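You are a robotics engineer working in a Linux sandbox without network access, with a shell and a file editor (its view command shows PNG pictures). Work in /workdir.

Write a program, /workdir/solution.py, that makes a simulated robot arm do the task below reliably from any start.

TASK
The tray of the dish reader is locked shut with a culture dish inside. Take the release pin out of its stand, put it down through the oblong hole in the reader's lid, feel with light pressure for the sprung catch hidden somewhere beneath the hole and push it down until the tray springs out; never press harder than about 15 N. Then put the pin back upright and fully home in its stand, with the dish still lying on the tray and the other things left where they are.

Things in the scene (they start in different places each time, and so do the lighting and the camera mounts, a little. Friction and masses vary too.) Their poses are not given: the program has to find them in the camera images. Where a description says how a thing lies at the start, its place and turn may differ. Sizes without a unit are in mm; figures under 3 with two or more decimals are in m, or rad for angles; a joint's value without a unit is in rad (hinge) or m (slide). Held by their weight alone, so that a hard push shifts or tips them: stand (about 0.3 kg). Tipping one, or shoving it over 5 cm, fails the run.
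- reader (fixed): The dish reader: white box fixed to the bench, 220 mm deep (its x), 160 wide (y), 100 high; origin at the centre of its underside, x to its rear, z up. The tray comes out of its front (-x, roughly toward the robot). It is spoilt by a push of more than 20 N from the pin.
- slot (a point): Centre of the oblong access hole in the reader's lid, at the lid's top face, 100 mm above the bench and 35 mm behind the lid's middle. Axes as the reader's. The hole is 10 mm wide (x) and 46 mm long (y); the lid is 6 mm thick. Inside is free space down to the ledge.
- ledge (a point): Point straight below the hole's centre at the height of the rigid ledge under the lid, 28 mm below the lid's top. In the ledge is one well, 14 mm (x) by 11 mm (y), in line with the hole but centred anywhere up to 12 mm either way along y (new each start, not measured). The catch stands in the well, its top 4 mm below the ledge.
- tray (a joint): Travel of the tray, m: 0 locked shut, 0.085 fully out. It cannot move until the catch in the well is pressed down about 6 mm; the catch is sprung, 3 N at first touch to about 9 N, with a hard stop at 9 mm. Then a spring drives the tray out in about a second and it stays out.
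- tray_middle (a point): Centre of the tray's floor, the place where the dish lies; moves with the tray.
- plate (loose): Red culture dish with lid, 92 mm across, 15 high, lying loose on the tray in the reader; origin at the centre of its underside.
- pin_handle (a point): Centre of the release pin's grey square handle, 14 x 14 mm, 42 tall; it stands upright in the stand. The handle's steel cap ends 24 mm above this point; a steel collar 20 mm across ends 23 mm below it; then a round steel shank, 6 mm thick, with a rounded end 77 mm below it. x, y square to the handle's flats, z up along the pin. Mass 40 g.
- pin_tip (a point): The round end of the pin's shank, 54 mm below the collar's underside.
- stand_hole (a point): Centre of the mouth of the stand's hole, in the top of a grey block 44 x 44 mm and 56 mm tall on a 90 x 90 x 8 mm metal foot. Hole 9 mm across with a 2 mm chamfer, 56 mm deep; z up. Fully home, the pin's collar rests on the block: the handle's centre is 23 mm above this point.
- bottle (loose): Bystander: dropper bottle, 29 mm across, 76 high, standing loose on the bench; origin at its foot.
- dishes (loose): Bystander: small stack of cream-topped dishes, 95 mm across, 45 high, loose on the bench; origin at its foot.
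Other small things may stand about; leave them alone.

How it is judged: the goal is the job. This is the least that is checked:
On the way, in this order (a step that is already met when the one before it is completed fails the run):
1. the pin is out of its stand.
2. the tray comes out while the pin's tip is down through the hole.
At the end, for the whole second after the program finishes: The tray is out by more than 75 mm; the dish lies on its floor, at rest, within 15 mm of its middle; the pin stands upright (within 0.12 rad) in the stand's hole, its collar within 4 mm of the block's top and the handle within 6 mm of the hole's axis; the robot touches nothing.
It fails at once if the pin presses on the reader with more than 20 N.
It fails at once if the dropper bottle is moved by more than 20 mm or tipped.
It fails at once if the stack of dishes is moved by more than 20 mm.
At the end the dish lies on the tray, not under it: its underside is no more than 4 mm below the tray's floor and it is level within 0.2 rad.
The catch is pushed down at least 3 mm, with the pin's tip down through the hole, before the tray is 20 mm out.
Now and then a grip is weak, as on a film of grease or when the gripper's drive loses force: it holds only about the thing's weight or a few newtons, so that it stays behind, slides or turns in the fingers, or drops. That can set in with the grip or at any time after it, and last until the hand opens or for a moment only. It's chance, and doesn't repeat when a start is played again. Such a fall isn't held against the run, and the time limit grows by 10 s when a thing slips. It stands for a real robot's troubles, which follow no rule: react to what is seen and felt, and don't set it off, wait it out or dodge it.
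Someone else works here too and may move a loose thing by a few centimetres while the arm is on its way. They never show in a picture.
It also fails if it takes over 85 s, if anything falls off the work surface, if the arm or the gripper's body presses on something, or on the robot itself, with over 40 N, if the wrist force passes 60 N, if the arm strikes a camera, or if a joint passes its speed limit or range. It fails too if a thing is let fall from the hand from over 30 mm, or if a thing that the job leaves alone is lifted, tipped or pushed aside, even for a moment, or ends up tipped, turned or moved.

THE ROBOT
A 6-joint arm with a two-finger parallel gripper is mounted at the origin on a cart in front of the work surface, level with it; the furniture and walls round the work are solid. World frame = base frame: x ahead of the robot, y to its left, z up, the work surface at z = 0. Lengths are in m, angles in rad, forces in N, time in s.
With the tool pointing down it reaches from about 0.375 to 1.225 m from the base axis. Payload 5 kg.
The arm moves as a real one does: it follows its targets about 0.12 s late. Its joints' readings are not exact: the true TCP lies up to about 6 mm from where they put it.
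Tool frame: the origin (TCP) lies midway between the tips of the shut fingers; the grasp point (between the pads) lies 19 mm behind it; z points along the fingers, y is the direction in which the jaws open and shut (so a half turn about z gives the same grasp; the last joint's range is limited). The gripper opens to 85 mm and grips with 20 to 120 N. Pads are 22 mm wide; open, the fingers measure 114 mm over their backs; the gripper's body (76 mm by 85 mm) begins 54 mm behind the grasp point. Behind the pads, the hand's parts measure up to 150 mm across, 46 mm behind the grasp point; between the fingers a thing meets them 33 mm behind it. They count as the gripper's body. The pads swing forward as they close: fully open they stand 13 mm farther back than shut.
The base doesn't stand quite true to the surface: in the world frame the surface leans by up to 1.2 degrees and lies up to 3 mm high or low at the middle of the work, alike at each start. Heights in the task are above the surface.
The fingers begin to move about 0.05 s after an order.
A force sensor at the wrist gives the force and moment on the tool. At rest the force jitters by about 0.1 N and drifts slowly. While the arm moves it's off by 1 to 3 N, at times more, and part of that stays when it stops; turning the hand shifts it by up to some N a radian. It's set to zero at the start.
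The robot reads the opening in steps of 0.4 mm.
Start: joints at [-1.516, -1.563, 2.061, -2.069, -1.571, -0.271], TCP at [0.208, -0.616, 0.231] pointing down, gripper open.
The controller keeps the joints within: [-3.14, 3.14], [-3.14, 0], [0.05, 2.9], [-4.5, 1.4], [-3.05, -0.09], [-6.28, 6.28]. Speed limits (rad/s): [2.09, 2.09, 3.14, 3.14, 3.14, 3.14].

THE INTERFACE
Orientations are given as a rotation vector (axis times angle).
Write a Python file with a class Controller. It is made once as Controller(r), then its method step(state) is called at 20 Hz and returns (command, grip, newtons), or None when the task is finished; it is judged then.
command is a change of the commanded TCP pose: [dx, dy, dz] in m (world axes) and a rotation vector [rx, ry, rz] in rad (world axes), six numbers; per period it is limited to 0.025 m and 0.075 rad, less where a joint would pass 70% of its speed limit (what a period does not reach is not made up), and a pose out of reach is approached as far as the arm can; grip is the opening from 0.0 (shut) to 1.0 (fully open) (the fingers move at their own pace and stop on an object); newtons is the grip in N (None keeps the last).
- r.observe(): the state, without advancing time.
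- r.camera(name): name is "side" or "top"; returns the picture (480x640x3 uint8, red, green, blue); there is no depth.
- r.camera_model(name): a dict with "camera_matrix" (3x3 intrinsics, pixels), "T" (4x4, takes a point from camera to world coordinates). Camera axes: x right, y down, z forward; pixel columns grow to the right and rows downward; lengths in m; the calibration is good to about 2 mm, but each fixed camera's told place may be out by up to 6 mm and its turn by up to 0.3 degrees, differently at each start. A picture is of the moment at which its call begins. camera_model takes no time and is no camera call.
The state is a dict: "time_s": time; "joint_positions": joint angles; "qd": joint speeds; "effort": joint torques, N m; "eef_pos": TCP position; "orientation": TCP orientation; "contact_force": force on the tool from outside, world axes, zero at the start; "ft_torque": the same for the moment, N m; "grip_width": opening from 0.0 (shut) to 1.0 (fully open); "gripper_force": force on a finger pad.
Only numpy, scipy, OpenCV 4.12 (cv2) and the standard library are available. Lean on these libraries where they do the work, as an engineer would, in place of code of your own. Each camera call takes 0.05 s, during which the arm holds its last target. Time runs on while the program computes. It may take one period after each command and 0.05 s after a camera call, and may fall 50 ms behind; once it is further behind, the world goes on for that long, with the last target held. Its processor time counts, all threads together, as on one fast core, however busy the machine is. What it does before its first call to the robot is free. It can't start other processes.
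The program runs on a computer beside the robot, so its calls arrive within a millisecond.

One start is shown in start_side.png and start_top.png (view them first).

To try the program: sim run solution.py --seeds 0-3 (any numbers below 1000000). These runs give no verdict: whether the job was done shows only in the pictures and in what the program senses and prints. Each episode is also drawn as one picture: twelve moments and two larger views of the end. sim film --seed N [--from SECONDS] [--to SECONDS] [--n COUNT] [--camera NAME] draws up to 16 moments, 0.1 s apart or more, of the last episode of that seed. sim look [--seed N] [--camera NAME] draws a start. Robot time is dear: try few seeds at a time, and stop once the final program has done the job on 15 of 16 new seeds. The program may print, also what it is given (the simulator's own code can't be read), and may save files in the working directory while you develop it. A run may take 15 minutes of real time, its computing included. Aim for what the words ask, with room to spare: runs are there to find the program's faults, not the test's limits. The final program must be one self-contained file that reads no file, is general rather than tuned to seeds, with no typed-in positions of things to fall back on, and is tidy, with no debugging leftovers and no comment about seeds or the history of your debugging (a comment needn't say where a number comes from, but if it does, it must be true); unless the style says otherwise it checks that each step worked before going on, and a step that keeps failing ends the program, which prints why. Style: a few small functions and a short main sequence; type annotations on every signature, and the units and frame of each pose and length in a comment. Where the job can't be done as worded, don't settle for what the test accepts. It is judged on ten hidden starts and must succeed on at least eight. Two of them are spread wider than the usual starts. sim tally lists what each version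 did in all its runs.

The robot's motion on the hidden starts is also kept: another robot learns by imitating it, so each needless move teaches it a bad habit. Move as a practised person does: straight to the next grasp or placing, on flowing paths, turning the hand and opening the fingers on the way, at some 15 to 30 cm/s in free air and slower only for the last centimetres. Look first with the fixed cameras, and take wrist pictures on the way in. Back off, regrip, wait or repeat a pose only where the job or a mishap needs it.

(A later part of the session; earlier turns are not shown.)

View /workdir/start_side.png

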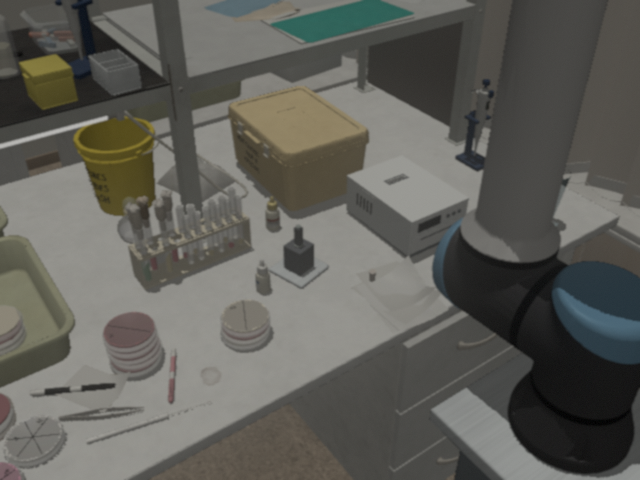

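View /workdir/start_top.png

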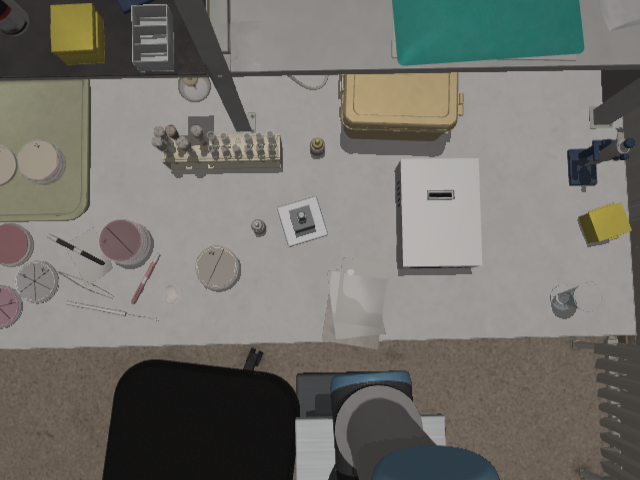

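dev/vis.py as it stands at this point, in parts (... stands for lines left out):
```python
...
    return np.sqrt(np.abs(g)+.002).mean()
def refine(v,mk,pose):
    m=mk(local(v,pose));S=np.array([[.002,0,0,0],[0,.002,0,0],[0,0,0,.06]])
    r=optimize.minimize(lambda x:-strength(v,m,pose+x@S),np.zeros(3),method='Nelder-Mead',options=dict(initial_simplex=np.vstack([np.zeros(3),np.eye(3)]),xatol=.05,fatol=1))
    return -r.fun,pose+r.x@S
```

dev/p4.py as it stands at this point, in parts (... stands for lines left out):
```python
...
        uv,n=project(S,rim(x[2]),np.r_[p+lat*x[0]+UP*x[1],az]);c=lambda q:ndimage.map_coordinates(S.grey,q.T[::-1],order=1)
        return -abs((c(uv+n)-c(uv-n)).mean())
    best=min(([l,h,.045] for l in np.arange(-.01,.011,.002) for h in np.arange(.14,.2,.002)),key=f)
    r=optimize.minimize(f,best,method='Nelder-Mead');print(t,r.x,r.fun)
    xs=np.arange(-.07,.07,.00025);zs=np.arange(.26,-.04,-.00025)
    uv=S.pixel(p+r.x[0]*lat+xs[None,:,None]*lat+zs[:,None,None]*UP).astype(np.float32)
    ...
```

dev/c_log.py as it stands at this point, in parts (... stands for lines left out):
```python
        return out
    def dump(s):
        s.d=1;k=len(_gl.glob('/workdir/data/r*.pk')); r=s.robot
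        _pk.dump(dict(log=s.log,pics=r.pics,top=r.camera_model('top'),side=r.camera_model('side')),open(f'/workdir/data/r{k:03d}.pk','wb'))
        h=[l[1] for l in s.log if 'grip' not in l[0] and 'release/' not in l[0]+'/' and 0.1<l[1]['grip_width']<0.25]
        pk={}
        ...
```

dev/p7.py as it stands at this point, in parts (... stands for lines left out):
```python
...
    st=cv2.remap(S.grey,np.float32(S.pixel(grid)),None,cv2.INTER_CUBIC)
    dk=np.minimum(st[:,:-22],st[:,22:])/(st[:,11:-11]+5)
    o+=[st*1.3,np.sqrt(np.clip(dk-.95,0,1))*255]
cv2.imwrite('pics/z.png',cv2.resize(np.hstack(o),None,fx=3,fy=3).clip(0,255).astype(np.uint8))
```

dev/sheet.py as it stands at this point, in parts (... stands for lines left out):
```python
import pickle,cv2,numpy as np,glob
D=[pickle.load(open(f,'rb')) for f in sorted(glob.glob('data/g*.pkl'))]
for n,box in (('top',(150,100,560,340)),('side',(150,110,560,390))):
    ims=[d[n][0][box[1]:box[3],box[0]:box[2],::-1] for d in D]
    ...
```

```bash
cd /workdir; cat > solution.py <<'E'
"""Open the dish reader's tray with the release pin, then put the pin back in its stand.

Units are m, rad, N and s unless a comment says otherwise. Points and directions are in the
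robot's base frame (z up); a pose is [x, y, z, yaw] in that frame; a pixel is [column, row].
Cameras and joints disagree by a centimetre or so, so each camera is registered on the robot's
own wrist, and the last millimetres are found by touch. `job`, near the end, is the main sequence.
"""
from __future__ import annotations

from collections import deque
from functools import cached_property, partial
from itertools import product
from typing import Any, Callable, Generator, Iterable, NamedTuple, Optional

import cv2
import numpy as np
from numpy.lib.stride_tricks import sliding_window_view
from scipy import ndimage, optimize
from scipy.spatial.transform import Rotation

Array = np.ndarray
Steps = Generator[Array, None, Any]  # yields one arm command per control period

DT = 0.05  # s, control period
UP = np.array([0.0, 0.0, 1.0])
LEVEL = np.array([1.0, 1.0, 0.0])  # multiplying by it drops a vector's z
TRIES = 4

# Sizes of the things, m.
HOLE_HEIGHT = 0.064  # stand's hole above the bench
LID_HEIGHT = 0.100  # reader's lid above the bench
LEDGE_DEPTH = 0.028  # ledge below the lid's top
SHANK = 0.054  # pin's tip to the underside of its collar
HANDLE = 0.077  # pin's tip to the centre of its handle
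LYING_HEIGHT = 0.0085  # centre of the handle above what the pin lies on

# Landmarks on the upright hand, m from the TCP, calibrated by pictures and by touch.
RIM_HEIGHT, RIM_RADIUS = 0.180, 0.045  # lower rim of the grey wrist flange
CAP_HEIGHT, CAP_INSET = 0.325, 0.007  # blue cap on top of the wrist; inset is toward the base
SENSOR_HEIGHT = 0.289  # point that the measured moments are about

FREE_SPEED, ACCELERATION = 0.28, 0.7  # m/s and m/s^2 in free air
TOUCH_SPEED, SLIDE_SPEED = 0.007, 0.012  # m/s: down toward a contact, and along it
TURN_LENGTH = 0.25  # m of path that a turn of 1 rad counts as
TOUCH = 1.5  # N that count as contact
SERVO_STIFFNESS, HAND_STIFFNESS = 14e3, 21e3  # N/m: joints behind their target; hand and pin
OPENING, FULL_OPENING = 0.046, 0.085  # m between the pads
GRIP, TIGHT_GRIP = 45.0, 90.0  # N: usual, and once the grip is felt to weaken
GRASP_HEIGHT = 0.009  # m, fingertips above the collar's underside
HOVER_HEIGHT = 0.085  # m, fingertips above the stand's hole while the cameras look
TRAVEL_HEIGHT = 0.22  # m, fingertips above the bench on long moves
CLEARANCE = 0.042  # m under the tip before it is sighted: the pin may have slid down


class Failure(Exception):
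    """A step cannot be made to work; the message says why."""


class Slipped(Exception):
    """The pin has left the fingers."""


def unit(vector: Array) -> Array:
    return vector / np.linalg.norm(vector, axis=-1, keepdims=True)


def heading(yaw: float) -> Array:
    """Level unit vector, yaw rad anticlockwise from the base's x axis."""
    return np.array([np.cos(yaw), np.sin(yaw), 0.0])


def turned(yaw: float) -> Array:
    """Matrix of a turn by yaw rad about z."""
    return np.column_stack([heading(yaw), heading(yaw + np.pi / 2), UP])


def wrapped(angle: float, period: float) -> float:
    return (angle + period / 2) % period - period / 2


def at_z(point: Array, height: float) -> Array:
    return point * LEVEL + UP * height


def upright(yaw: float) -> Rotation:
    """Hand pointing down, its x axis along heading(yaw)."""
    return Rotation.from_euler("xz", [np.pi, yaw])


def tipped(direction: Array, angle: float) -> Rotation:
    """The turn that tips the vertical by `angle` toward a level unit vector."""
    return Rotation.from_rotvec(np.cross(UP, direction) * angle)


# ---------------------------------------------------------------- matching outlines to pictures

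class View:
    """One picture and its camera; `shift` (m, base frame) corrects the camera's told place."""

    MARGIN = 64  # px of padding round the edge maps

    def __init__(self, picture: Array, model: dict, shift: Array) -> None:
        self.rgb = picture.astype(np.float32)
        self.grey = cv2.cvtColor(self.rgb, cv2.COLOR_RGB2GRAY)
        self.matrix = model["camera_matrix"]
        self.axes = model["T"][:3, :3]
        self.eye = model["T"][:3, 3] + shift

    def pixel(self, points: Array) -> Array:
        image = (points - self.eye) @ self.axes @ self.matrix.T
        return image[..., :2] / image[..., 2:]

    def ray(self, pixel: Array) -> Array:
        return unit(self.axes @ np.linalg.solve(self.matrix, [*pixel, 1.0]))

    def at_height(self, pixel: Array, height: float) -> Array:
        """The point at z = height that shows at this pixel."""
        ray = self.ray(pixel)
        return self.eye + ray * (height - self.eye[2]) / ray[2]

    def away(self, point: Array) -> Array:
        """Level unit vector from the camera toward a point."""
        return unit((point - self.eye) * LEVEL)

    def beside(self, pixel: Array, point: Array) -> Array:
        """The point that shows at this pixel and is as far off as `point`, measured level."""
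        ray, away = self.ray(pixel), self.away(point)
        return self.eye + ray * ((point - self.eye) @ away) / (ray @ away)

    def brightness(self, pixels: Array) -> Array:
        rows_columns = [pixels[..., 1], pixels[..., 0]]
        return ndimage.map_coordinates(self.grey, rows_columns, order=1, mode="nearest")

    @cached_property
    def edges(self) -> Array:
        """Edge strength, 0 to 1, for eight directions of the edge's normal."""
        level = cv2.GaussianBlur(np.log(self.grey + 10), (0, 0), 0.6)
        level = cv2.copyMakeBorder(level, *[self.MARGIN] * 4, cv2.BORDER_REPLICATE)
        du, dv = (cv2.Sobel(level, -1, *order, scale=2.0) for order in ((1, 0), (0, 1)))
        slopes = [np.abs(cv2.addWeighted(du, np.cos(a), dv, np.sin(a), 0))
                  for a in np.arange(8) * np.pi / 8]
        return np.array([cv2.sqrt(np.clip(slopes[k] - slopes[k - 4], 0, 1)) for k in range(8)])


class Outline(NamedTuple):
    """Points along a thing's edges, m in its own frame."""
    points: Array
    tangents: Array
    thin: Array  # True where the edge shows as a dark line rather than a step in brightness


Shape = Callable[[Array], Outline]  # the outline seen from an eye given in the thing's frame


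def outline_of(edges: list[tuple[Array, Array]], spacing: float, thin: bool = False) -> Outline:
    """Points `spacing` apart along straight edges, each given by its two ends."""
    runs = [np.linspace(a, b, 2 * round(np.linalg.norm(b - a) / spacing) + 1)[1::2] for a, b in edges]
    tangents = np.repeat([unit(b - a) for a, b in edges], [len(run) for run in runs], axis=0)
    return Outline(np.vstack(runs), tangents, np.full(len(tangents), thin))


def box_edges(eye: Array, half: tuple[float, float], low: float, high: float) -> list[tuple[Array, Array]]:
    """Visible edges of an upright box with these half sizes, from z = low to z = high."""
    corners = np.array([[1, 1, 0], [-1, 1, 0], [-1, -1, 0], [1, -1, 0]]) * [*half, 0]
    normals = unit(corners + np.roll(corners, 1, axis=0))
    side_shows = ((eye - corners) * normals).sum(1) / eye[2] * (high - low) > 0.003
    oblique = np.hypot(*eye[:2]) > 0.5 * eye[2]
    edges = []
    for i, corner in enumerate(corners):
        edges.append((corners[i - 1] + UP * high, corner + UP * high))
        if side_shows[i]:
            edges.append((corners[i - 1] + UP * low, corner + UP * low))
        if oblique and (side_shows[i] or side_shows[(i + 1) % 4]):
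            edges.append((corner + UP * low, corner + UP * high))
    return edges


def stand_shape(eye: Array) -> Outline:
    """The stand's block and as much of its foot as the block leaves in sight; origin at the hole."""
    block = outline_of(box_edges(eye, (0.022, 0.022), -0.056, 0.0), 0.004)
    foot = outline_of(box_edges(eye, (0.0445, 0.0445), -0.058, -0.058), 0.008, thin=True)
    sight = foot.points + (eye - foot.points) * np.linspace(0, 0.058 / eye[2], 8)[:, None, None]
    clear = (np.abs(sight[..., :2]).max(-1) > 0.024).all(0)
    return Outline(*(np.concatenate([b, f[clear]]) for b, f in zip(block, foot)))


def handle_shape(eye: Array) -> Outline:
    """The handle of the pin at home; origin at the stand's hole."""
    return outline_of(box_edges(eye, (0.007, 0.007), 0.002, 0.044), 0.002)


def slot_shape(eye: Array) -> Outline:
    """The dark line round the slot's 17 x 53 mm surround; origin at the slot's centre."""
    return outline_of(box_edges(eye, (0.0083, 0.0265), 0.0, 0.0), 0.002, thin=True)


def pin_shape(pitch: float, eye: Array) -> Outline:
    """The whole pin; origin at the handle's centre, cap toward +x and raised by `pitch`."""
    axis = np.array([np.cos(pitch), 0.0, np.sin(pitch)])
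    across = unit(np.cross(axis, eye))
    half = [(-0.020, 0.0075, 0.020, 0.0075), (-0.074, 0.0032, -0.027, 0.0032),
            (0.024, 0.0, 0.024, 0.006), (-0.023, 0.004, -0.023, 0.010)]  # along, across, twice
    return outline_of([(axis * s0 + across * w0 * side, axis * s1 + across * w1 * side)
                       for s0, w0, s1, w1 in half for side in (-1, 1)], 0.003)


def rim_shape(eye: Array) -> Outline:
    """The near arc of the wrist flange's rim and the sides of the gripper's body below it."""
    facing = np.arctan2(eye[1], eye[0])
    arc = [heading(facing + a) * RIM_RADIUS for a in np.linspace(-0.9, 0.9, 31)]
    sides = [heading(facing + a) * 0.0365 for a in (-np.pi / 2, np.pi / 2)]
    return outline_of([*zip(arc, arc[1:]), *((p - UP * 0.02, p - UP * 0.055) for p in sides)], 0.003)


def outline_at(view: View, shape: Shape, pose: Array) -> Outline:
    return shape((view.eye - pose[:3]) @ turned(pose[3]))


def project(view: View, outline: Outline, pose: Array) -> tuple[Array, Array]:
    """Pixels of an outline at a pose, and its unit normals in the picture."""
    axes = turned(pose[3])
    points = outline.points @ axes.T + pose[:3]
    pixels = view.pixel(points)
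    along = view.pixel(points + 1e-3 * outline.tangents @ axes.T) - pixels
    return pixels, unit(along[:, ::-1] * [1, -1])


def search(view: View, shape: Shape, guesses: Iterable[Array], reach: int) -> tuple[float, Array]:
    """Best score (0 to 1) and pose when each guessed pose is slid up to `reach` px over the picture."""
    windows = sliding_window_view(view.edges, (2 * reach + 1,) * 2, axis=(1, 2))
    last = np.array(view.grey.shape[::-1]) - 1
    found = []
    for guess in guesses:
        pixels, normals = project(view, outline_at(view, shape, guess), guess)
        bins = np.rint(np.arctan2(normals[:, 1], normals[:, 0]) * 8 / np.pi).astype(int) % 8
        u, v = (np.clip(np.rint(pixels).astype(int), 0, last) + view.MARGIN - reach).T
        _, score, _, slide = cv2.minMaxLoc(windows[bins, v, u].mean(0))
        place = view.at_height(view.pixel(guess[:3]) + slide - reach, guess[2])
        found.append((score, np.append(place, guess[3])))
    return max(found, key=lambda match: match[0])


def contrast(view: View, outline: Outline, pose: Array) -> float:
    """How well the outline lies on the picture's edges."""
    pixels, normals = project(view, outline, pose)
    far_left, left, middle, right, far_right = view.brightness(
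        pixels + normals * np.array([-1.5, -0.8, 0, 0.8, 1.5])[:, None, None])
    line = np.maximum((far_left + far_right) / 2 - middle, 0)
    return float(np.sqrt(np.where(outline.thin, line, np.abs(right - left)) + 2).mean())


def climb(merit: Callable[[Array], float], start: Array, steps: list[float]) -> Array:
    """The nearby maximum of `merit`; a parameter whose first step is 0 stays fixed."""
    moves = np.diag(steps)[np.nonzero(steps)]
    count = len(moves)
    options = {"initial_simplex": np.eye(count + 1, count, -1), "xatol": 0.04, "fatol": np.inf}
    best = optimize.minimize(lambda x: -merit(start + x @ moves), np.zeros(count),
                             method="Nelder-Mead", options=options)
    return start + best.x @ moves


def refine(view: View, shape: Shape, pose: Array, turn_step: float) -> Array:
    """Fit a pose's x, y and yaw to a fraction of a pixel."""
    return climb(partial(contrast, view, outline_at(view, shape, pose)), pose, [0.002, 0.002, 0, turn_step])


# ---------------------------------------------------------------- finding things

def bench_grid(height: float) -> list[Array]:
    """Points at z = height whose 28 px surroundings in the top picture cover the work area."""
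    return [np.array([x, y, height]) for x in np.arange(0.38, 0.8, 0.11) for y in np.arange(-0.38, 0.55, 0.11)]


def find_stand(view: View, near: list[Array], reach: int) -> Array:
    """Pose of the stand's hole, looked for within `reach` px of some points."""
    guesses = [np.append(point, yaw) for point in near for yaw in np.arange(9) * np.pi / 18]
    score, pose = search(view, stand_shape, guesses, reach)
    if score < 0.45:
        raise Failure("the stand is not to be seen")
    return refine(view, stand_shape, pose, 0.06)


def find_handle_turn(top: View, stand: Array) -> float:
    """Turn of the handle's flats from the block's; small turns are preferred if the picture is unclear."""
    def merit(turn: float) -> float:
        pose = stand + [0, 0, 0, turn]
        outline = outline_at(top, handle_shape, pose)
        return max(contrast(top, outline, pose + [dx, dy, 0, 0])
                   for dx, dy in product((-7e-4, 0, 7e-4), repeat=2)) - 0.5 * turn ** 2
    return max(np.linspace(-0.75, 0.75, 16), key=merit)


def find_slot(top: View) -> Array:
    """Pose of the slot: the dark bar of its size with the plainest surroundings."""
    ground = cv2.morphologyEx(top.grey, cv2.MORPH_CLOSE, np.ones((15, 15)))
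    dark = cv2.morphologyEx(np.uint8(top.grey < 0.85 * ground), cv2.MORPH_CLOSE, np.ones((3, 3)))
    ring = outline_of(box_edges(UP, (0.018, 0.036), 0.0, 0.0), 0.002).points
    found = []
    for contour in cv2.findContours(dark, cv2.RETR_LIST, cv2.CHAIN_APPROX_SIMPLE)[0]:
        if not 15 < max(cv2.boundingRect(contour)[2:]) < 40:
            continue
        corners = np.array([top.at_height(p, LID_HEIGHT) for p in cv2.boxPoints(cv2.minAreaRect(contour))])
        short, long = sorted(np.diff(corners[:3], axis=0), key=np.linalg.norm)
        if 0.042 < np.linalg.norm(long) < 0.066 and 0.006 < np.linalg.norm(short) < 0.027:
            centre, yaw = corners.mean(0), wrapped(np.arctan2(short[1], short[0]), np.pi)
            around = top.brightness(top.pixel(centre + ring @ turned(yaw).T))
            if top.brightness(top.pixel(centre[None]))[0] < 0.8 * around.mean():
                found.append((around.std() / around.mean(), np.append(centre, yaw)))
    if not found:
        raise Failure("the reader's slot is not to be seen")
    return refine(top, slot_shape, min(found, key=lambda match: match[0])[1], 0.03)


def find_slot_pixel(side: View, slot: Array) -> Optional[Array]:
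    """Where the slot shows in the side picture, as a dark patch on the plain lid; None if hidden."""
    centre = side.pixel(slot[:3])
    area = np.mgrid[-0.008:0.008:17j, -0.026:0.026:53j, 0:0:1j].reshape(3, -1).T
    u, v = (side.pixel(slot[:3] + area @ turned(slot[3]).T) - centre).T
    patch = np.histogram2d(v, u, (25, 41), ((-12.5, 12.5), (-20.5, 20.5)))[0]
    patch = cv2.GaussianBlur(np.float32(-patch), (0, 0), 0.8)
    window = cv2.getRectSubPix(side.grey, (41 + 30, 25 + 30), tuple(centre))
    scores = cv2.matchTemplate(window, patch, cv2.TM_CCOEFF_NORMED)
    _, score, _, at = cv2.minMaxLoc(cv2.resize(scores, None, fx=8, fy=8, interpolation=cv2.INTER_CUBIC))
    return centre + (np.array(at) + 0.5) / 8 - 15.5 if score > 0.8 else None


def top_camera_error(top: View, tcp: Array) -> Array:
    """Level shift that puts the wrist's blue cap where the upright hand's joints say it is."""
    cap = tcp + UP * CAP_HEIGHT - unit(tcp * LEVEL) * CAP_INSET
    u, v = top.pixel(cap).astype(int)
    blueness = np.log((top.rgb[..., 2] + 10) / (top.rgb[..., 0] + 10))
    inside, outside = np.median(blueness[v - 8:v + 9, u - 8:u + 9]), np.median(blueness[::8, ::8])
    disc = cv2.getStructuringElement(cv2.MORPH_ELLIPSE, (21, 21))
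    mask = cv2.morphologyEx(np.uint8(blueness > (inside + outside) / 2), cv2.MORPH_OPEN, disc)
    _, labels, _, centres = cv2.connectedComponentsWithStats(mask)
    error = cap - top.at_height(centres[labels[v, u]], cap[2])
    if np.linalg.norm(error) > 0.03:
        raise Failure("the top camera does not show the wrist")
    return error


def side_camera_error(side: View, tcp: Array) -> Array:
    """Shift that puts the wrist's rim where the upright hand's joints say it is."""
    rim = tcp + UP * RIM_HEIGHT
    score, pose = search(side, rim_shape, [np.append(rim, 0.0)], 14)
    if score < 0.45:
        raise Failure("the side camera does not show the wrist")
    return rim - side.beside(side.pixel(refine(side, rim_shape, pose, 0.0)[:3]), rim)


def triangulate(top: View, top_pixel: Array, side: View, side_pixel: Array) -> Array:
    """The point on the side camera's ray that is as far along it as the top camera says."""
    point = top.at_height(top_pixel, 0.0)
    for _ in range(6):
        point = side.beside(side_pixel, top.at_height(top_pixel, point[2]))
    return point


def find_shank(side: View, tip: Array) -> Optional[tuple[Array, float]]:
    """The held pin's tip as seen, given where the upright pin's tip should be; None if hidden.

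    Also gives the pin's slant in the picture, positive with the tip to the left. It looks
    for a thin dark line that widens into the collar at its upper end.
    """
    left, pivot = np.cross(UP, side.away(tip)), HANDLE + 0.005
    offsets = np.arange(-36, 37) * 0.0005
    heights = np.arange(-90, 140) * 0.0005 - pivot
    found = []
    for slant in np.linspace(-0.4, 0.4, 33):
        axis = UP * np.cos(slant) - left * np.sin(slant)
        grid = tip + UP * pivot + heights[:, None, None] * axis + offsets[:, None] * left
        strip = np.log(cv2.remap(side.grey, np.float32(side.pixel(grid)), None, cv2.INTER_CUBIC).clip(0) + 10)
        far_a, near_a, middle, near_b, far_b = (strip[:, i:i + 25] for i in (0, 12, 24, 36, 48))
        widening = np.maximum(np.minimum(far_a - near_a, far_b - near_b), 0)
        line = np.sqrt(np.clip(np.minimum(near_a, near_b) - middle - widening, 0, 0.6))
        shank = cv2.blur(line, (1, 100), anchor=(0, 0))[:-112]
        collar = np.minimum(near_a[100:-12] - near_a[112:], near_b[100:-12] - near_b[112:])
        _, score, _, (u, v) = cv2.minMaxLoc(shank + 0.3 * np.clip(collar, 0, 0.8))
        found.append((score - 0.2 * abs(slant), grid[v, u + 24], slant))
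    score, seen, slant = max(found, key=lambda match: match[0])
    return (seen, slant) if score > 0.35 else None


def handle_shows(side: View, hole: Array) -> bool:
    """Whether a dark bar stands over the stand's hole."""
    offsets, heights = np.arange(-15, 16) * 0.001, np.arange(4, 38) * 0.001
    grid = hole + heights[:, None, None] * UP + offsets[:, None] * np.cross(UP, side.away(hole))
    strip = np.log(side.brightness(side.pixel(grid)) + 10)
    darker = np.minimum(strip[:, :5], strip[:, 26:]) - strip[:, 13:18]
    return bool(np.sqrt(np.clip(darker, 0, 0.4)).mean(0).max() > 0.25)


def dish_shows(before: View, now: View, slot: Array) -> bool:
    """Whether the place where the open tray holds the dish has turned red."""
    area = np.mgrid[-0.205:-0.15:14j, -0.036:0.036:19j, -0.062:-0.062:1j].reshape(3, -1).T  # reader's axes
    pixels = np.float32(now.pixel(slot[:3] + area @ turned(slot[3]).T))
    old, new = (cv2.remap(view.rgb, pixels[None], None, cv2.INTER_LINEAR)[0] + 5 for view in (before, now))
    return bool(np.mean(new[:, 0] / new[:, 1] > 1.15 * np.median(old[:, 0] / old[:, 1])) > 0.12)


def find_fallen_pin(top: View, side: View, slot: Array) -> Array:
    """[x, y, z, yaw, pitch] of the handle of a pin that lies about or leans in the slot.

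    The two views show only what has changed since the start. Yaw and pitch point to the cap.
    """
    def merit(pin: Array) -> float:
        shape = partial(pin_shape, pin[4])
        return float(np.prod([contrast(view, outline_at(view, shape, pin), pin) for view in (top, side)]))

    lowest = slot[2] - LID_HEIGHT + LYING_HEIGHT
    matches = [search(top, partial(pin_shape, 0.0), [np.append(point, yaw) for yaw in np.arange(36) * np.pi / 18], 28)
               for point in bench_grid(lowest + LID_HEIGHT / 2)]
    groups = [[np.array([*top.at_height(top.pixel(pose[:3]), z), pose[3], 0.0])
               for z in lowest + np.arange(-0.006, LID_HEIGHT + 0.01, 0.003)]
              for _, pose in sorted(matches, key=lambda match: -match[0])[:4]]
    for yaw in (slot[3] - np.pi / 2, slot[3] + np.pi / 2):
        groups.append([np.array([*(slot[:3] + heading(yaw) * (rest + out * np.cos(pitch)) + UP * out * np.sin(pitch)),
                                 yaw, pitch])
                       for rest, out, pitch in product((0.008, 0.012, 0.016, 0.02), np.linspace(0.028, 0.05, 6),
                                                       np.linspace(0.3, 1.4, 12))])
    steps = [0.002, 0.002, 0.002, 0.05, 0.06]
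    pin = max((climb(merit, max(group, key=merit), steps) for group in groups), key=merit)
    if merit(pin) < 12:
        raise Failure("the fallen pin is not to be seen")
    return pin


class Scene:
    """What the cameras tell about the stand, the slot, the pin and the tray."""

    def __init__(self, robot: Any) -> None:
        self.robot = robot
        self.shifts = {"top": np.zeros(3), "side": np.zeros(3)}
        self.first = {name: self.look(name) for name in self.shifts}
        self.slot = find_slot(self.first["top"])  # pose; x to the reader's rear
        self.stand = find_stand(self.first["top"], bench_grid(HOLE_HEIGHT), 28)  # pose of the hole's mouth
        self.handle_turn = find_handle_turn(self.first["top"], self.stand)
        self.side_pixels = (self.first["side"].pixel(find_stand(self.first["side"], [self.hole], 30)[:3]),
                            find_slot_pixel(self.first["side"], self.slot))  # of the hole and the slot
        self.tray_out = False

    @property
    def hole(self) -> Array:
        return self.stand[:3]

    def look(self, name: str) -> View:
        return View(self.robot.camera(name), self.robot.camera_model(name), self.shifts[name])

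    def changes(self, name: str) -> View:
        """A picture that is an even grey wherever nothing has changed since the start."""
        ratio = (self.robot.camera(name) + 10.0) / (self.first[name].rgb + 10)
        return View(np.minimum(128 * ratio, 255), self.robot.camera_model(name), self.shifts[name])

    def register(self) -> View:
        """Tie both cameras to the upright hand and correct the poses. Gives the new side picture."""
        top, side = self.first["top"], self.first["side"]
        hole_pixel, slot_pixel = top.pixel(self.hole), top.pixel(self.slot[:3])
        for name, error in (("top", top_camera_error), ("side", side_camera_error)):
            tcp, view = self.robot.observe()["eef_pos"], self.look(name)
            self.shifts[name] = error(view, tcp)
            view.eye = self.first[name].eye = view.eye + self.shifts[name]
        self.stand[:3] = triangulate(top, hole_pixel, side, self.side_pixels[0])
        self.slot[:3] = top.at_height(slot_pixel, self.hole[2] + LID_HEIGHT - HOLE_HEIGHT)
        if self.side_pixels[1] is not None:
            self.slot[:3] = triangulate(top, slot_pixel, side, self.side_pixels[1])
        return view

    def track_stand(self, side: View) -> float:
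        """Find the stand afresh, as someone may have moved it. Gives how far it has gone."""
        before, self.stand = self.hole, find_stand(side, [self.hole], 45)
        return float(np.linalg.norm(self.hole - before))

    def check_tray(self) -> bool:
        """Whether the tray is out; the arm may hide it from one of the cameras."""
        self.tray_out = self.tray_out or any(
            dish_shows(before, self.look(name), self.slot) for name, before in self.first.items())
        return self.tray_out

    def pin_is_home(self) -> bool:
        side = self.look("side")
        self.track_stand(side)
        return handle_shows(side, self.hole)

    def grasp_rotation(self) -> Rotation:
        """Jaws on the pair of the handle's flats that needs the least turn at the slot."""
        return upright(self.slot[3] + wrapped(self.stand[3] + self.handle_turn - self.slot[3], np.pi / 2))

    def seating_rotation(self) -> Rotation:
        """As at the slot, but turned enough for the side camera to see a pin that has swung in the pads."""
        away = self.first["side"].away(self.hole)
        return upright(max(self.slot[3], np.arctan2(away[1], away[0]) + 0.7))


# ---------------------------------------------------------------- moving and feeling

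def rounded(corners: Array, radius: float) -> Array:
    """Points along a polyline whose corners are cut by parabolas."""
    t = np.linspace(0, 1, 25)[:, None]
    points = [corners[:1]]
    for before, corner, after in zip(corners, corners[1:], corners[2:]):
        a, b = (corner + (end - corner) * min(0.5, radius / (np.linalg.norm(end - corner) + 1e-9))
                for end in (before, after))
        points.append((1 - t) ** 2 * a + 2 * t * (1 - t) * corner + t ** 2 * b)
    return np.vstack(points + [corners[-1:]])


def timed(path: Array, first: float, top: float, last: float) -> Array:
    """Points of a path one period apart, at speeds (m/s) eased at its ends and in its bends."""
    lengths = np.append(0, np.linalg.norm(np.diff(path, axis=0), axis=1).cumsum())
    if lengths[-1] < 1e-4:
        return path[-1:]
    marks = np.linspace(0, lengths[-1], 300)
    points = np.column_stack([np.interp(marks, lengths, column) for column in path.T])
    bend = np.gradient(np.gradient(points, marks, axis=0), marks, axis=0)
    bend = ndimage.uniform_filter1d(np.linalg.norm(bend, axis=1), 5)
    limit = np.minimum(top ** 2, ACCELERATION / (np.abs(bend) + 1e-6))
    limit[[0, -1]] = min(first, top) ** 2, last ** 2
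    speeds = np.sqrt((limit + 2 * ACCELERATION * np.abs(marks[:, None] - marks)).min(1))
    times = np.append(0, (2 * marks[1] / (speeds[1:] + speeds[:-1])).cumsum())
    ticks = np.linspace(0, times[-1], int(times[-1] / DT) + 2)[1:]
    return np.column_stack([np.interp(ticks, times, column) for column in points.T])


class Arm:
    """Steers a working point: the pin's tip while it is held for use, else the TCP."""

    def __init__(self, state: dict) -> None:
        self.state = self.zero = state
        self.tcp = np.array(state["eef_pos"])  # commanded
        self.rotation = Rotation.from_rotvec(state["orientation"])  # commanded
        self.offset = np.zeros(3)  # working point, m in the tool frame
        self.speed = 0.0  # m/s at which the last glide ended
        self.opening, self.squeeze = FULL_OPENING, GRIP
        self.holding = False

    @property
    def goal(self) -> Array:
        """Commanded place of the working point."""
        return self.tcp + self.rotation.apply(self.offset)

    @property
    def place(self) -> Array:
        """Measured place of the working point."""
        return self.state["eef_pos"] + Rotation.from_rotvec(self.state["orientation"]).apply(self.offset)

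    @property
    def width(self) -> float:
        return self.state["grip_width"] * FULL_OPENING

    @property
    def weak(self) -> bool:
        return self.holding and self.state["gripper_force"] < 0.5 * GRIP

    @property
    def force(self) -> Array:
        """Force on the working point, base axes; the level part comes from the less noisy moments."""
        moment = self.state["ft_torque"] - self.zero["ft_torque"]
        up = self.state["contact_force"][2] - self.zero["contact_force"][2]
        x, y, z = self.rotation.apply(self.offset + [0, 0, SENSOR_HEIGHT])
        return np.array([(x * up + moment[1]) / z, (y * up - moment[0]) / z, up])

    def tare(self) -> None:
        self.zero = self.state

    def work_with(self, point: Array) -> None:
        """Make a point that moves with the hand the working point."""
        self.offset = self.offset + self.rotation.inv().apply(point - self.place)

    def command(self, goal: Array, rotation: Optional[Rotation] = None) -> Array:
        """The period's command that sends the working point to `goal`."""
        rotation = self.rotation if rotation is None else rotation
        tcp = goal - rotation.apply(self.offset)
        change = np.concatenate([tcp - self.tcp, (rotation * self.rotation.inv()).as_rotvec()])
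        self.tcp, self.rotation, self.speed = tcp, rotation, 0.0
        return change

    def wait(self, seconds: float) -> Steps:
        for _ in range(round(seconds / DT)):
            yield self.command(self.goal)

    def glide(self, vias: list[tuple[Array, Rotation]], radius: float = 0.03, speed: float = FREE_SPEED,
              end_speed: float = 0.0, until: Callable[[], bool] = lambda: False) -> Steps:
        """One smooth move past some places and hand rotations. Gives False if `until` stopped it."""
        start = self.rotation
        corners = [np.concatenate([point, TURN_LENGTH * (rotation * start.inv()).as_rotvec()])
                   for point, rotation in [(self.goal, start), *vias]]
        for point in timed(rounded(np.array(corners), radius), self.speed, speed, end_speed):
            if until():
                yield self.command(self.place + UP * 0.0005)
                return False
            yield self.command(point[:3], Rotation.from_rotvec(point[3:] / TURN_LENGTH) * start)
        self.speed = end_speed
        return True

    def bumped(self) -> bool:
        return self.force[2] > 4.5

    def travel(self, goal: Array, rotation: Rotation) -> Steps:
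        """Swing the empty hand round the base, over everything on the bench, and down to `goal`."""
        radius = (np.hypot(*self.goal[:2]) + np.hypot(*goal[:2])) / 2
        middle = at_z(unit(unit(self.goal * LEVEL) + unit(goal * LEVEL)) * radius, TRAVEL_HEIGHT)
        rise = [(at_z(self.goal, TRAVEL_HEIGHT), self.rotation)] if self.goal[2] < TRAVEL_HEIGHT - 0.01 else []
        fall = [(at_z(goal, TRAVEL_HEIGHT), rotation)] if goal[2] < TRAVEL_HEIGHT - 0.01 else []
        halfway = Rotation.concatenate([self.rotation, rotation]).mean()
        self.opening = OPENING
        yield from self.glide([*rise, (middle, halfway), *fall, (goal, rotation)], radius=0.4)

    def lean(self, newtons: float, drift: Optional[Array] = None, sink: float = 0.0) -> Array:
        """One period of pressing down with about `newtons` while giving way sideways.

        `drift` is a level velocity; `sink`, if given, is a speed downward in place of the pressure.
        """
        force, goal = self.force, self.goal
        push = force * LEVEL
        if drift is not None:
            goal += drift * DT
            push -= unit(drift) * (push @ unit(drift))
        if np.linalg.norm(push) > 0.3:
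            goal += unit(push) * min((np.linalg.norm(push) - 0.3) * 1.2e-4, 4e-4)
        pressing = self.place[2] + (force[2] - newtons) / HAND_STIFFNESS - newtons / SERVO_STIFFNESS
        return self.command(at_z(goal, goal[2] - sink * DT if sink else pressing))

    def touch_down(self, floor: float, speed: float = TOUCH_SPEED) -> Steps:
        """Sink until something is met, then stop. Gives False if z = floor is reached first."""
        while self.force[2] < TOUCH + 0.5:
            if self.place[2] < floor:
                return False
            yield self.lean(0.0, sink=speed)
        yield self.lean(3.0)
        return True

    def feel_down(self, floor: float, newtons: float, speed: float = TOUCH_SPEED) -> Steps:
        """Sink to z = floor, slipping off edges. Gives False if something bears `newtons` first."""
        trail = deque(maxlen=4)
        for _ in range(round(8.0 / DT)):
            trail.append(self.place)
            still = len(trail) == trail.maxlen and np.linalg.norm(trail[0] - trail[-1]) < 1.5e-4
            if self.place[2] <= floor or (still and self.force[2] > 0.7 * newtons):
                break
            yield self.lean(newtons, sink=speed if self.force[2] < TOUCH else 0.0)
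        return self.place[2] <= floor

    def sweep(self, ends: list[Array]) -> Steps:
        """Slide lightly to each point of `ends` in turn, striking off those reached or barred.

        Gives True as soon as the tip is sinking into an opening, False when none is left.
        """
        while ends:
            along = unit((ends[0] - self.goal) * LEVEL)
            heights = deque(maxlen=7)
            while (ends[0] - self.goal) @ along > 0 and self.force @ along > -4.5:
                heights.append(self.place[2])
                yield self.lean(3.5, along * SLIDE_SPEED)
                if max(heights) - heights[-1] > 7e-4:
                    yield self.lean(3.5, along * SLIDE_SPEED)
                    return True
            ends.pop(0)
        return False

    def grip(self) -> Steps:
        """Close the fingers. Gives True if they hold something as thick as the handle, firmly."""
        self.opening, self.squeeze = 0.0, GRIP
        for _ in range(14):
            yield self.command(self.goal)
            if self.state["gripper_force"] > 0.8 * GRIP:
                break
        self.holding = 0.011 < self.width < 0.019 and self.state["gripper_force"] > 0.5 * GRIP
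        return self.holding

    def release(self) -> Steps:
        self.holding, self.opening, self.offset = False, OPENING, np.zeros(3)
        for _ in range(12):
            yield self.command(self.goal)
            if self.width > 0.026:
                break


# ---------------------------------------------------------------- the steps of the job

def take_pin(arm: Arm, scene: Scene, side: View) -> Steps:
    """From over the stand, grip the pin's handle; `side` is a fresh side picture."""
    scene.track_stand(side)
    for _ in range(TRIES):
        hole, rotation = scene.hole, scene.grasp_rotation()
        arm.tare()
        reached = yield from arm.glide([(hole + UP * 0.062, rotation), (hole + UP * GRASP_HEIGHT, rotation)],
                                       speed=0.15, until=lambda: arm.force[2] > 7.0)
        if scene.track_stand(scene.look("side")) < 0.005 and reached:
            if (yield from arm.grip()):
                arm.work_with(at_z(arm.place, hole[2] - SHANK))
                return
            yield from arm.release()
        yield from arm.glide([(at_z(arm.goal, hole[2] + HOVER_HEIGHT), arm.rotation)])
    raise Failure("the pin's handle cannot be gripped")


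def carry(arm: Arm, scene: Scene, target: Array, rotation: Rotation,
          until: Callable[[], bool] = lambda: False) -> Steps:
    """Draw the pin straight up and bring it over `target` in one arc. Gives False if `until` stopped it."""
    height = scene.slot[2] + 0.065
    vias = [(at_z(arm.goal, height), arm.rotation), (at_z(target, height), rotation),
            (target + UP * CLEARANCE, rotation)]
    arrived = yield from arm.glide(vias, radius=0.055, until=until)
    yield from arm.wait(0.1)
    return arrived


def sight_pin(arm: Arm, side: View) -> Rotation:
    """Correct the tip's place in the hand. Gives the hand's rotation that holds the pin upright."""
    tip = arm.place
    sighting = find_shank(side, tip)
    if sighting is None:
        return arm.rotation
    seen, slant = sighting
    swing = unit(np.cross(arm.rotation.apply([0.0, 1.0, 0.0]), UP))  # the way it can turn in the pads
    share = swing @ np.cross(UP, side.away(tip))
    tilt = np.arctan(np.tan(slant) / share) if abs(slant) > 0.06 and abs(share) > 0.3 else 0.0
    arm.work_with(side.beside(side.pixel(seen), tip + swing * HANDLE * np.sin(tilt)))
    return tipped(swing, tilt) * arm.rotation


def enter(arm: Arm, mouth: Array, rotation: Rotation, doubt: Array) -> Steps:
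    """Put the tip into an opening, feeling along the unit vector `doubt` if it lands beside it.

    Gives True once the tip is in.
    """
    over = mouth + UP * max(0.6 * (arm.goal[2] - mouth[2]), 0.012)
    if (rotation * arm.rotation.inv()).magnitude() > 0.01:
        yield from arm.glide([(over, rotation)])
    yield from arm.wait(DT)
    arm.tare()
    yield from arm.glide([(over, rotation), (mouth + UP * 0.004, rotation)],
                         speed=0.12, end_speed=TOUCH_SPEED, until=arm.bumped)
    ends = [mouth + doubt * 0.008, mouth - doubt * 0.010, mouth + doubt * 0.013]
    for _ in range(TRIES):
        if (yield from arm.feel_down(min(mouth[2] - 0.005, arm.place[2] - 0.003), 4.0)):
            return True
        if not (yield from arm.sweep(ends)):
            break
    return False


def press_catch(arm: Arm, scene: Scene) -> Steps:
    """Try what is under the tip and press it down if it gives. Gives True if the tray comes out."""
    start = arm.place[2]
    if not (yield from arm.feel_down(start - 0.0012, 8.5, speed=0.0)):
        return False
    while arm.place[2] > start - 0.006 and arm.force[2] < 8.0:
        yield arm.lean(0.0, sink=TOUCH_SPEED)
    for _ in range(round(4.0 / DT)):  # gently, for the hard stop is near
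        if arm.force[2] > 9.8:
            break
        yield arm.lean(11.5)
    for _ in range(6):
        yield arm.lean(6.0)
        if scene.check_tray():
            return True
    return False


def release_tray(arm: Arm, scene: Scene, mouth: Array) -> Steps:
    """From over the point `mouth` of the slot, go in, slide along the ledge to the well and press the catch."""
    slot, yaw = scene.slot[:3], scene.slot[3]
    rotation = sight_pin(arm, scene.look("side"))
    if not (yield from enter(arm, mouth, rotation, heading(yaw))):
        print("The pin's tip did not find the slot.")
        return
    yield from arm.glide([(at_z(arm.goal, slot[2] - LEDGE_DEPTH + 0.005), rotation)],
                         speed=0.04, end_speed=TOUCH_SPEED, until=arm.bumped)
    ends = [slot + heading(yaw + np.pi / 2) * y for y in (0.015, -0.016, 0.016)]
    for _ in range(2 * TRIES):
        if not (yield from arm.touch_down(slot[2] - LEDGE_DEPTH - 0.04)):
            break
        if (yield from press_catch(arm, scene)):
            return
        if not (yield from arm.sweep(ends)):
            break
    print("No catch was felt under the slot.")


def lower_home(arm: Arm, scene: Scene) -> Steps:
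    """With the tip in the stand's hole, lower the pin. Gives True if its collar comes to rest."""
    home = scene.hole[2] - SHANK
    yield from arm.glide([(at_z(arm.goal, home + 0.004), arm.rotation)],
                         speed=0.08, end_speed=0.005, until=arm.bumped)
    if arm.place[2] > home + 0.012:
        yield from arm.feel_down(home + 0.004, 5.0, speed=0.012)
    yield from arm.touch_down(home - 0.012, speed=0.005)
    return arm.place[2] < home + 0.02


def let_go(arm: Arm, scene: Scene) -> Steps:
    """Open the fingers and rise clear of the handle."""
    yield from arm.release()
    yield from arm.glide([(at_z(arm.goal, max(arm.goal[2] + 0.03, scene.hole[2] + HOVER_HEIGHT)), arm.rotation)])


def return_pin(arm: Arm, scene: Scene, rotation: Rotation) -> Steps:
    """Carry the pin to the stand, seat it and let go; `rotation` holds the pin upright."""
    yield from carry(arm, scene, scene.hole, rotation)
    for _ in range(TRIES):
        side = scene.look("side")
        scene.track_stand(side)
        entered = yield from enter(arm, scene.hole, sight_pin(arm, side), side.away(scene.hole))
        if entered and (yield from lower_home(arm, scene)) and scene.track_stand(scene.look("side")) < 0.012:
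            yield from let_go(arm, scene)
            return
        yield from arm.glide([(at_z(arm.goal, scene.hole[2] + CLEARANCE), arm.rotation)])
        yield from arm.wait(0.1)
    raise Failure("the pin will not go into the stand")


def use_pin(arm: Arm, scene: Scene, side: View) -> Steps:
    """Take the pin from its stand, release the tray with it and put it back."""
    yield from take_pin(arm, scene, side)
    mouth = scene.slot[:3] - heading(scene.slot[3] + np.pi / 2) * 0.008  # one sweep then meets every well
    if (yield from carry(arm, scene, mouth, upright(scene.slot[3]),
                         until=lambda: arm.weak and arm.place[2] < scene.hole[2] - 0.025)):
        yield from release_tray(arm, scene, mouth)
        yield from return_pin(arm, scene, scene.seating_rotation())
    else:
        print("The grip is weak: setting the pin down to grip it afresh.")
        yield from lower_home(arm, scene)
        yield from let_go(arm, scene)


# ---------------------------------------------------------------- after a fall

def firm_grip(arm: Arm) -> Steps:
    if not (yield from arm.grip()):
        raise Slipped


def move_to_lid(arm: Arm, scene: Scene, pin: Array) -> Steps:
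    """Pick a lying pin up from above and lay it across the reader's lid, where the hand has room to slant.

    Gives its new [x, y, z, yaw, pitch], and leaves the open fingers round its handle.
    """
    lid, yaw = scene.slot[:3], scene.slot[3]
    surface = pin[:3] - UP * LYING_HEIGHT
    hand_yaw = yaw + wrapped(pin[3] - yaw, np.pi)
    yield from arm.travel(surface + UP * 0.04, upright(hand_yaw))
    yield from arm.wait(0.15)
    arm.tare()
    yield from arm.glide([(surface + UP * 0.003, arm.rotation)], speed=0.06, until=arm.bumped)
    yield from arm.touch_down(surface[2] - 0.015)
    yield from arm.glide([(arm.place + UP * 0.005, arm.rotation)])
    yield from firm_grip(arm)
    spot = lid - heading(yaw) * 0.075
    rotation = upright(hand_yaw + wrapped(yaw - np.pi / 2 - pin[3], 2 * np.pi))
    yield from carry(arm, scene, spot, rotation)
    arm.tare()
    yield from arm.glide([(spot + UP * 0.009, rotation)], speed=0.08, end_speed=TOUCH_SPEED, until=arm.bumped)
    yield from arm.touch_down(spot[2] - 0.012, speed=0.005)
    height = arm.place[2] - 0.002 + LYING_HEIGHT
    yield from arm.release()
    return np.array([*at_z(spot, height), yaw - np.pi / 2, -0.07])


def fetch_fallen_pin(arm: Arm, scene: Scene) -> Steps:
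    """Find a fallen pin, grip it with the hand slanted toward its cap and stand it in its stand."""
    yield from arm.travel(at_z(heading(-1.0) * 0.58, TRAVEL_HEIGHT), upright(-0.8))  # out of the cameras' way
    pin = find_fallen_pin(scene.changes("top"), scene.changes("side"), scene.slot)
    lying = pin[4] < 0.22
    if lying:
        pin = yield from move_to_lid(arm, scene, pin)
    toward, pitch = heading(pin[3]), pin[4]
    axis = toward * np.cos(pitch) + UP * np.sin(pitch)
    jaws = arm.rotation if lying else upright(wrapped(pin[3], np.pi))
    rotation = tipped(toward, min(np.pi / 2 - pitch, np.pi / 4)) * jaws
    grasp = pin[:3] - axis * 0.007 + UP * 0.002
    if lying:
        yield from arm.glide([(grasp + UP * 0.006, rotation), (grasp, rotation)], radius=0.01, speed=0.2)
    else:
        yield from arm.travel(grasp - rotation.apply(UP) * 0.06, rotation)
        arm.tare()
        yield from arm.glide([(grasp, rotation)], speed=0.06, until=arm.bumped)
    yield from arm.wait(0.1)
    yield from firm_grip(arm)
    arm.work_with(arm.place - UP * 0.002 - axis * (HANDLE - 0.007))
    if not lying:
        yield from arm.glide([(arm.goal + axis * 0.045, rotation)], speed=0.08)
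    yield from return_pin(arm, scene, tipped(toward, pitch - np.pi / 2) * rotation)


# ---------------------------------------------------------------- the main sequence

def job(arm: Arm, scene: Scene) -> Steps:
    yield from arm.travel(scene.hole + UP * HOVER_HEIGHT, scene.grasp_rotation())
    work = use_pin(arm, scene, scene.register())
    for _ in range(TRIES + 1):
        try:
            yield from work
        except Slipped:
            print("The pin slipped from the fingers.")
            yield from let_go(arm, scene)
        if not scene.pin_is_home():
            work = fetch_fallen_pin(arm, scene)
        elif not scene.check_tray():
            work = use_pin(arm, scene, scene.look("side"))
        else:
            print("Done: the tray is out and the pin is home.")
            return
    raise Failure("the tray is still shut or the pin astray after several tries")


class Controller:
    def __init__(self, r: Any) -> None:
        self.arm = Arm(r.observe())
        self.steps = job(self.arm, Scene(r))

    def step(self, state: dict) -> Optional[tuple[Array, float, float]]:
        arm = self.arm
        arm.state = state
        if arm.weak:
            arm.squeeze = TIGHT_GRIP
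        try:
            lost = arm.holding and arm.width < 0.009
            command = self.steps.throw(Slipped()) if lost else next(self.steps)
        except StopIteration:
            return None
        except Failure as reason:
            print(f"Stopped: {reason}.")
            return None
        return command, arm.opening / FULL_OPENING, arm.squeeze
E
python3 - <<'E'
s=open('/workdir/solution.py').read()
s=s.replace('''def job(arm: Arm, scene: Scene) -> Steps:
    yield''','''def job(arm: Arm, robot: Any) -> Steps:
    scene = Scene(robot)
    yield''').replace("job(self.arm, Scene(r))","job(self.arm, r)")
open('/workdir/solution.py','w').write(s)
E
cat > dev/p11.py <<'E'
import sys;sys.path.insert(0,'.')
from solution import *
import solution,pickle,time,glob
np.set_printoptions(suppress=True,precision=3,linewidth=200)
class Rb:
    def __init__(s,d): s.d=d;s.i=0
    def camera(s,n): s.i+=1;assert s.d['pics'][s.i-1][0]==n;return s.d['pics'][s.i-1][2]
    def camera_model(s,n): return s.d[n]
    def observe(s): return s.d['pics'][s.i][1]
def hs(side,hole):
    offsets, heights = np.arange(-15, 16) * 0.001, np.arange(4, 38) * 0.001
    grid = hole + heights[:, None, None] * UP + offsets[:, None] * np.cross(UP, side.away(hole))
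    strip = np.log(side.brightness(side.pixel(grid)) + 10)
    darker = np.minimum(strip[:, :5], strip[:, 26:]) - strip[:, 13:18]
    return round(float(np.sqrt(np.clip(darker, 0, 0.4)).mean(0).max()),2)
def load(k):
    d=pickle.load(open(f'data/r{k:03d}.pk','rb'));r=Rb(d);sc=Scene(r);sc.register();return d,r,sc
if __name__=='__main__':
  o=[]
  for k in range(1,15):
    d,r,sc=load(k);res=[]
    for n,st,im in d['pics']:
        if n=='side':
            v=View(im,d[n],sc.shifts[n]);p=find_stand(v,[sc.hole],45);res.append((hs(v,p[:3]),round(search(v,stand_shape,[p],2)[0],2)))
    print(k,sc.hole,sc.slot,res)
    if k>10:
        r.i=len(d['pics'])-2;T,S=sc.changes('top'),sc.changes('side');t=time.process_time();pin=find_fallen_pin(T,S,sc.slot)
        sh=partial(pin_shape,pin[4]);print('   pin',pin,[contrast(v,outline_at(v,sh,pin),pin) for v in(T,S)],time.process_time()-t)
        for v in(T,S):
            c=v.pixel(pin[:3]);im=cv2.resize(cv2.getRectSubPix(v.rgb,(90,90),tuple(c)),None,fx=5,fy=5,interpolation=cv2.INTER_CUBIC)
            for u in project(v,outline_at(v,sh,pin),pin)[0]: cv2.circle(im,np.rint((u-c)*5+224.5).astype(int),1,(255,0,0),-1)
            o.append(im[...,::-1])
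  cv2.imwrite('pics/z.png',np.vstack([np.hstack(o[:4]),np.hstack(o[4:])]).clip(0,255).astype(np.uint8))
  for f in sorted(glob.glob('data/g*.pkl')):
    d=pickle.load(open(f,'rb'));T=View(d['top'][0],d['top_m'],0);S=View(d['side'][0],d['side_m'],0)
    a=find_stand(T,bench_grid(.064),28);b=find_stand(S,[a[:3]],30);print(hs(S,b[:3]),end=' ')
E
python3 dev/p11.py
```

View /workdir/pics/z.png

```text
1 [0.547 0.238 0.057] [ 0.622 -0.201  0.093 -0.288] [(0.63, 0.84), (0.56, 0.82), (0.52, 0.77), (0.29, 0.87), (0.3, 0.87), (0.27, 0.86), (0.52, 0.81)]
2 [0.456 0.285 0.06 ] [ 0.612 -0.085  0.096  0.264] [(0.63, 0.82), (0.63, 0.78), (0.63, 0.72), (0.2, 0.86), (0.2, 0.87), (0.2, 0.8), (0.63, 0.74)]
3 [0.579 0.21  0.06 ] [ 0.603 -0.192  0.094 -0.241] [(0.53, 0.82), (0.53, 0.82), (0.5, 0.75), (0.11, 0.84), (0.11, 0.84), (0.11, 0.83), (0.57, 0.81)]
4 [0.487 0.115 0.062] [ 0.59  -0.194  0.099  0.036] [(0.63, 0.81), (0.52, 0.67), (0.53, 0.67), (0.24, 0.85), (0.24, 0.86), (0.26, 0.71), (0.52, 0.68)]
5 [0.44  0.136 0.06 ] [ 0.639 -0.163  0.094 -0.26 ] [(0.63, 0.76), (0.57, 0.68), (0.26, 0.65), (0.27, 0.82), (0.27, 0.81), (0.3, 0.71), (0.54, 0.68)]
6 [0.606 0.061 0.061] [ 0.631 -0.116  0.097 -0.141] [(0.63, 0.8), (0.62, 0.82), (0.63, 0.79), (0.11, 0.82), (0.07, 0.81), (0.25, 0.84), (0.62, 0.83)]
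7 [0.429 0.117 0.06 ] [ 0.618 -0.185  0.096 -0.086] [(0.63, 0.79), (0.63, 0.79), (0.54, 0.76), (0.06, 0.84), (0.06, 0.84), (0.09, 0.81), (0.63, 0.77)]
8 [0.503 0.138 0.057] [ 0.624 -0.108  0.094 -0.164] [(0.63, 0.79), (0.56, 0.76), (0.5, 0.73), (0.17, 0.84), (0.17, 0.84), (0.19, 0.79), (0.53, 0.75)]
9 [0.498 0.118 0.061] [ 0.603 -0.083  0.097  0.195] [(0.63, 0.78), (0.51, 0.76), (0.48, 0.73), (0.12, 0.8), (0.13, 0.82), (0.16, 0.79), (0.5, 0.76)]
10 [0.569 0.06  0.057] [ 0.636 -0.18   0.094  0.141] [(0.63, 0.82), (0.61, 0.81), (0.29, 0.77), (0.06, 0.85), (0.05, 0.85), (0.06, 0.83), (0.62, 0.84)]
11 [0.474 0.237 0.057] [ 0.641 -0.205  0.094 -0.217] [(0.57, 0.78), (0.49, 0.63), (0.49, 0.6), (0.25, 0.81)]
   pin [ 0.583 -0.013  0.009  5.376 -0.035] [5.665943145751953, 4.402493476867676] 1.5460839690000006
12 [0.57  0.056 0.062] [ 0.59  -0.163  0.098 -0.276] [(0.59, 0.67), (0.59, 0.67), (0.34, 0.61), (0.22, 0.76), (0.22, 0.76)]
   pin [ 0.578 -0.211  0.098  4.576 -0.082] [7.29986047744751, 3.85001802444458] 1.5957128970000003
13 [0.544 0.171 0.058] [ 0.598 -0.1    0.097 -0.201] [(0.63, 0.82), (0.63, 0.79), (0.62, 0.79), (0.07, 0.84), (0.07, 0.85)]
   pin [ 0.552 -0.147  0.108  4.335 -0.003] [5.834958076477051, 5.315502643585205] 1.6693029619999997
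14 [0.539 0.299 0.059] [ 0.636 -0.17   0.095  0.226] [(0.53, 0.87), (0.5, 0.66), (0.5, 0.63), (0.27, 0.9)]
   pin [ 0.367 -0.401  0.021  1.641  0.   ] [6.194085121154785, 5.342137813568115] 1.568570094
0.63 0.63 0.53 0.63 0.63 0.63 0.63 0.63 0.63 0.63 0.57 0.57 0.63 0.63 0.54 0.63 0.63 0.63 0.63 0.63
```

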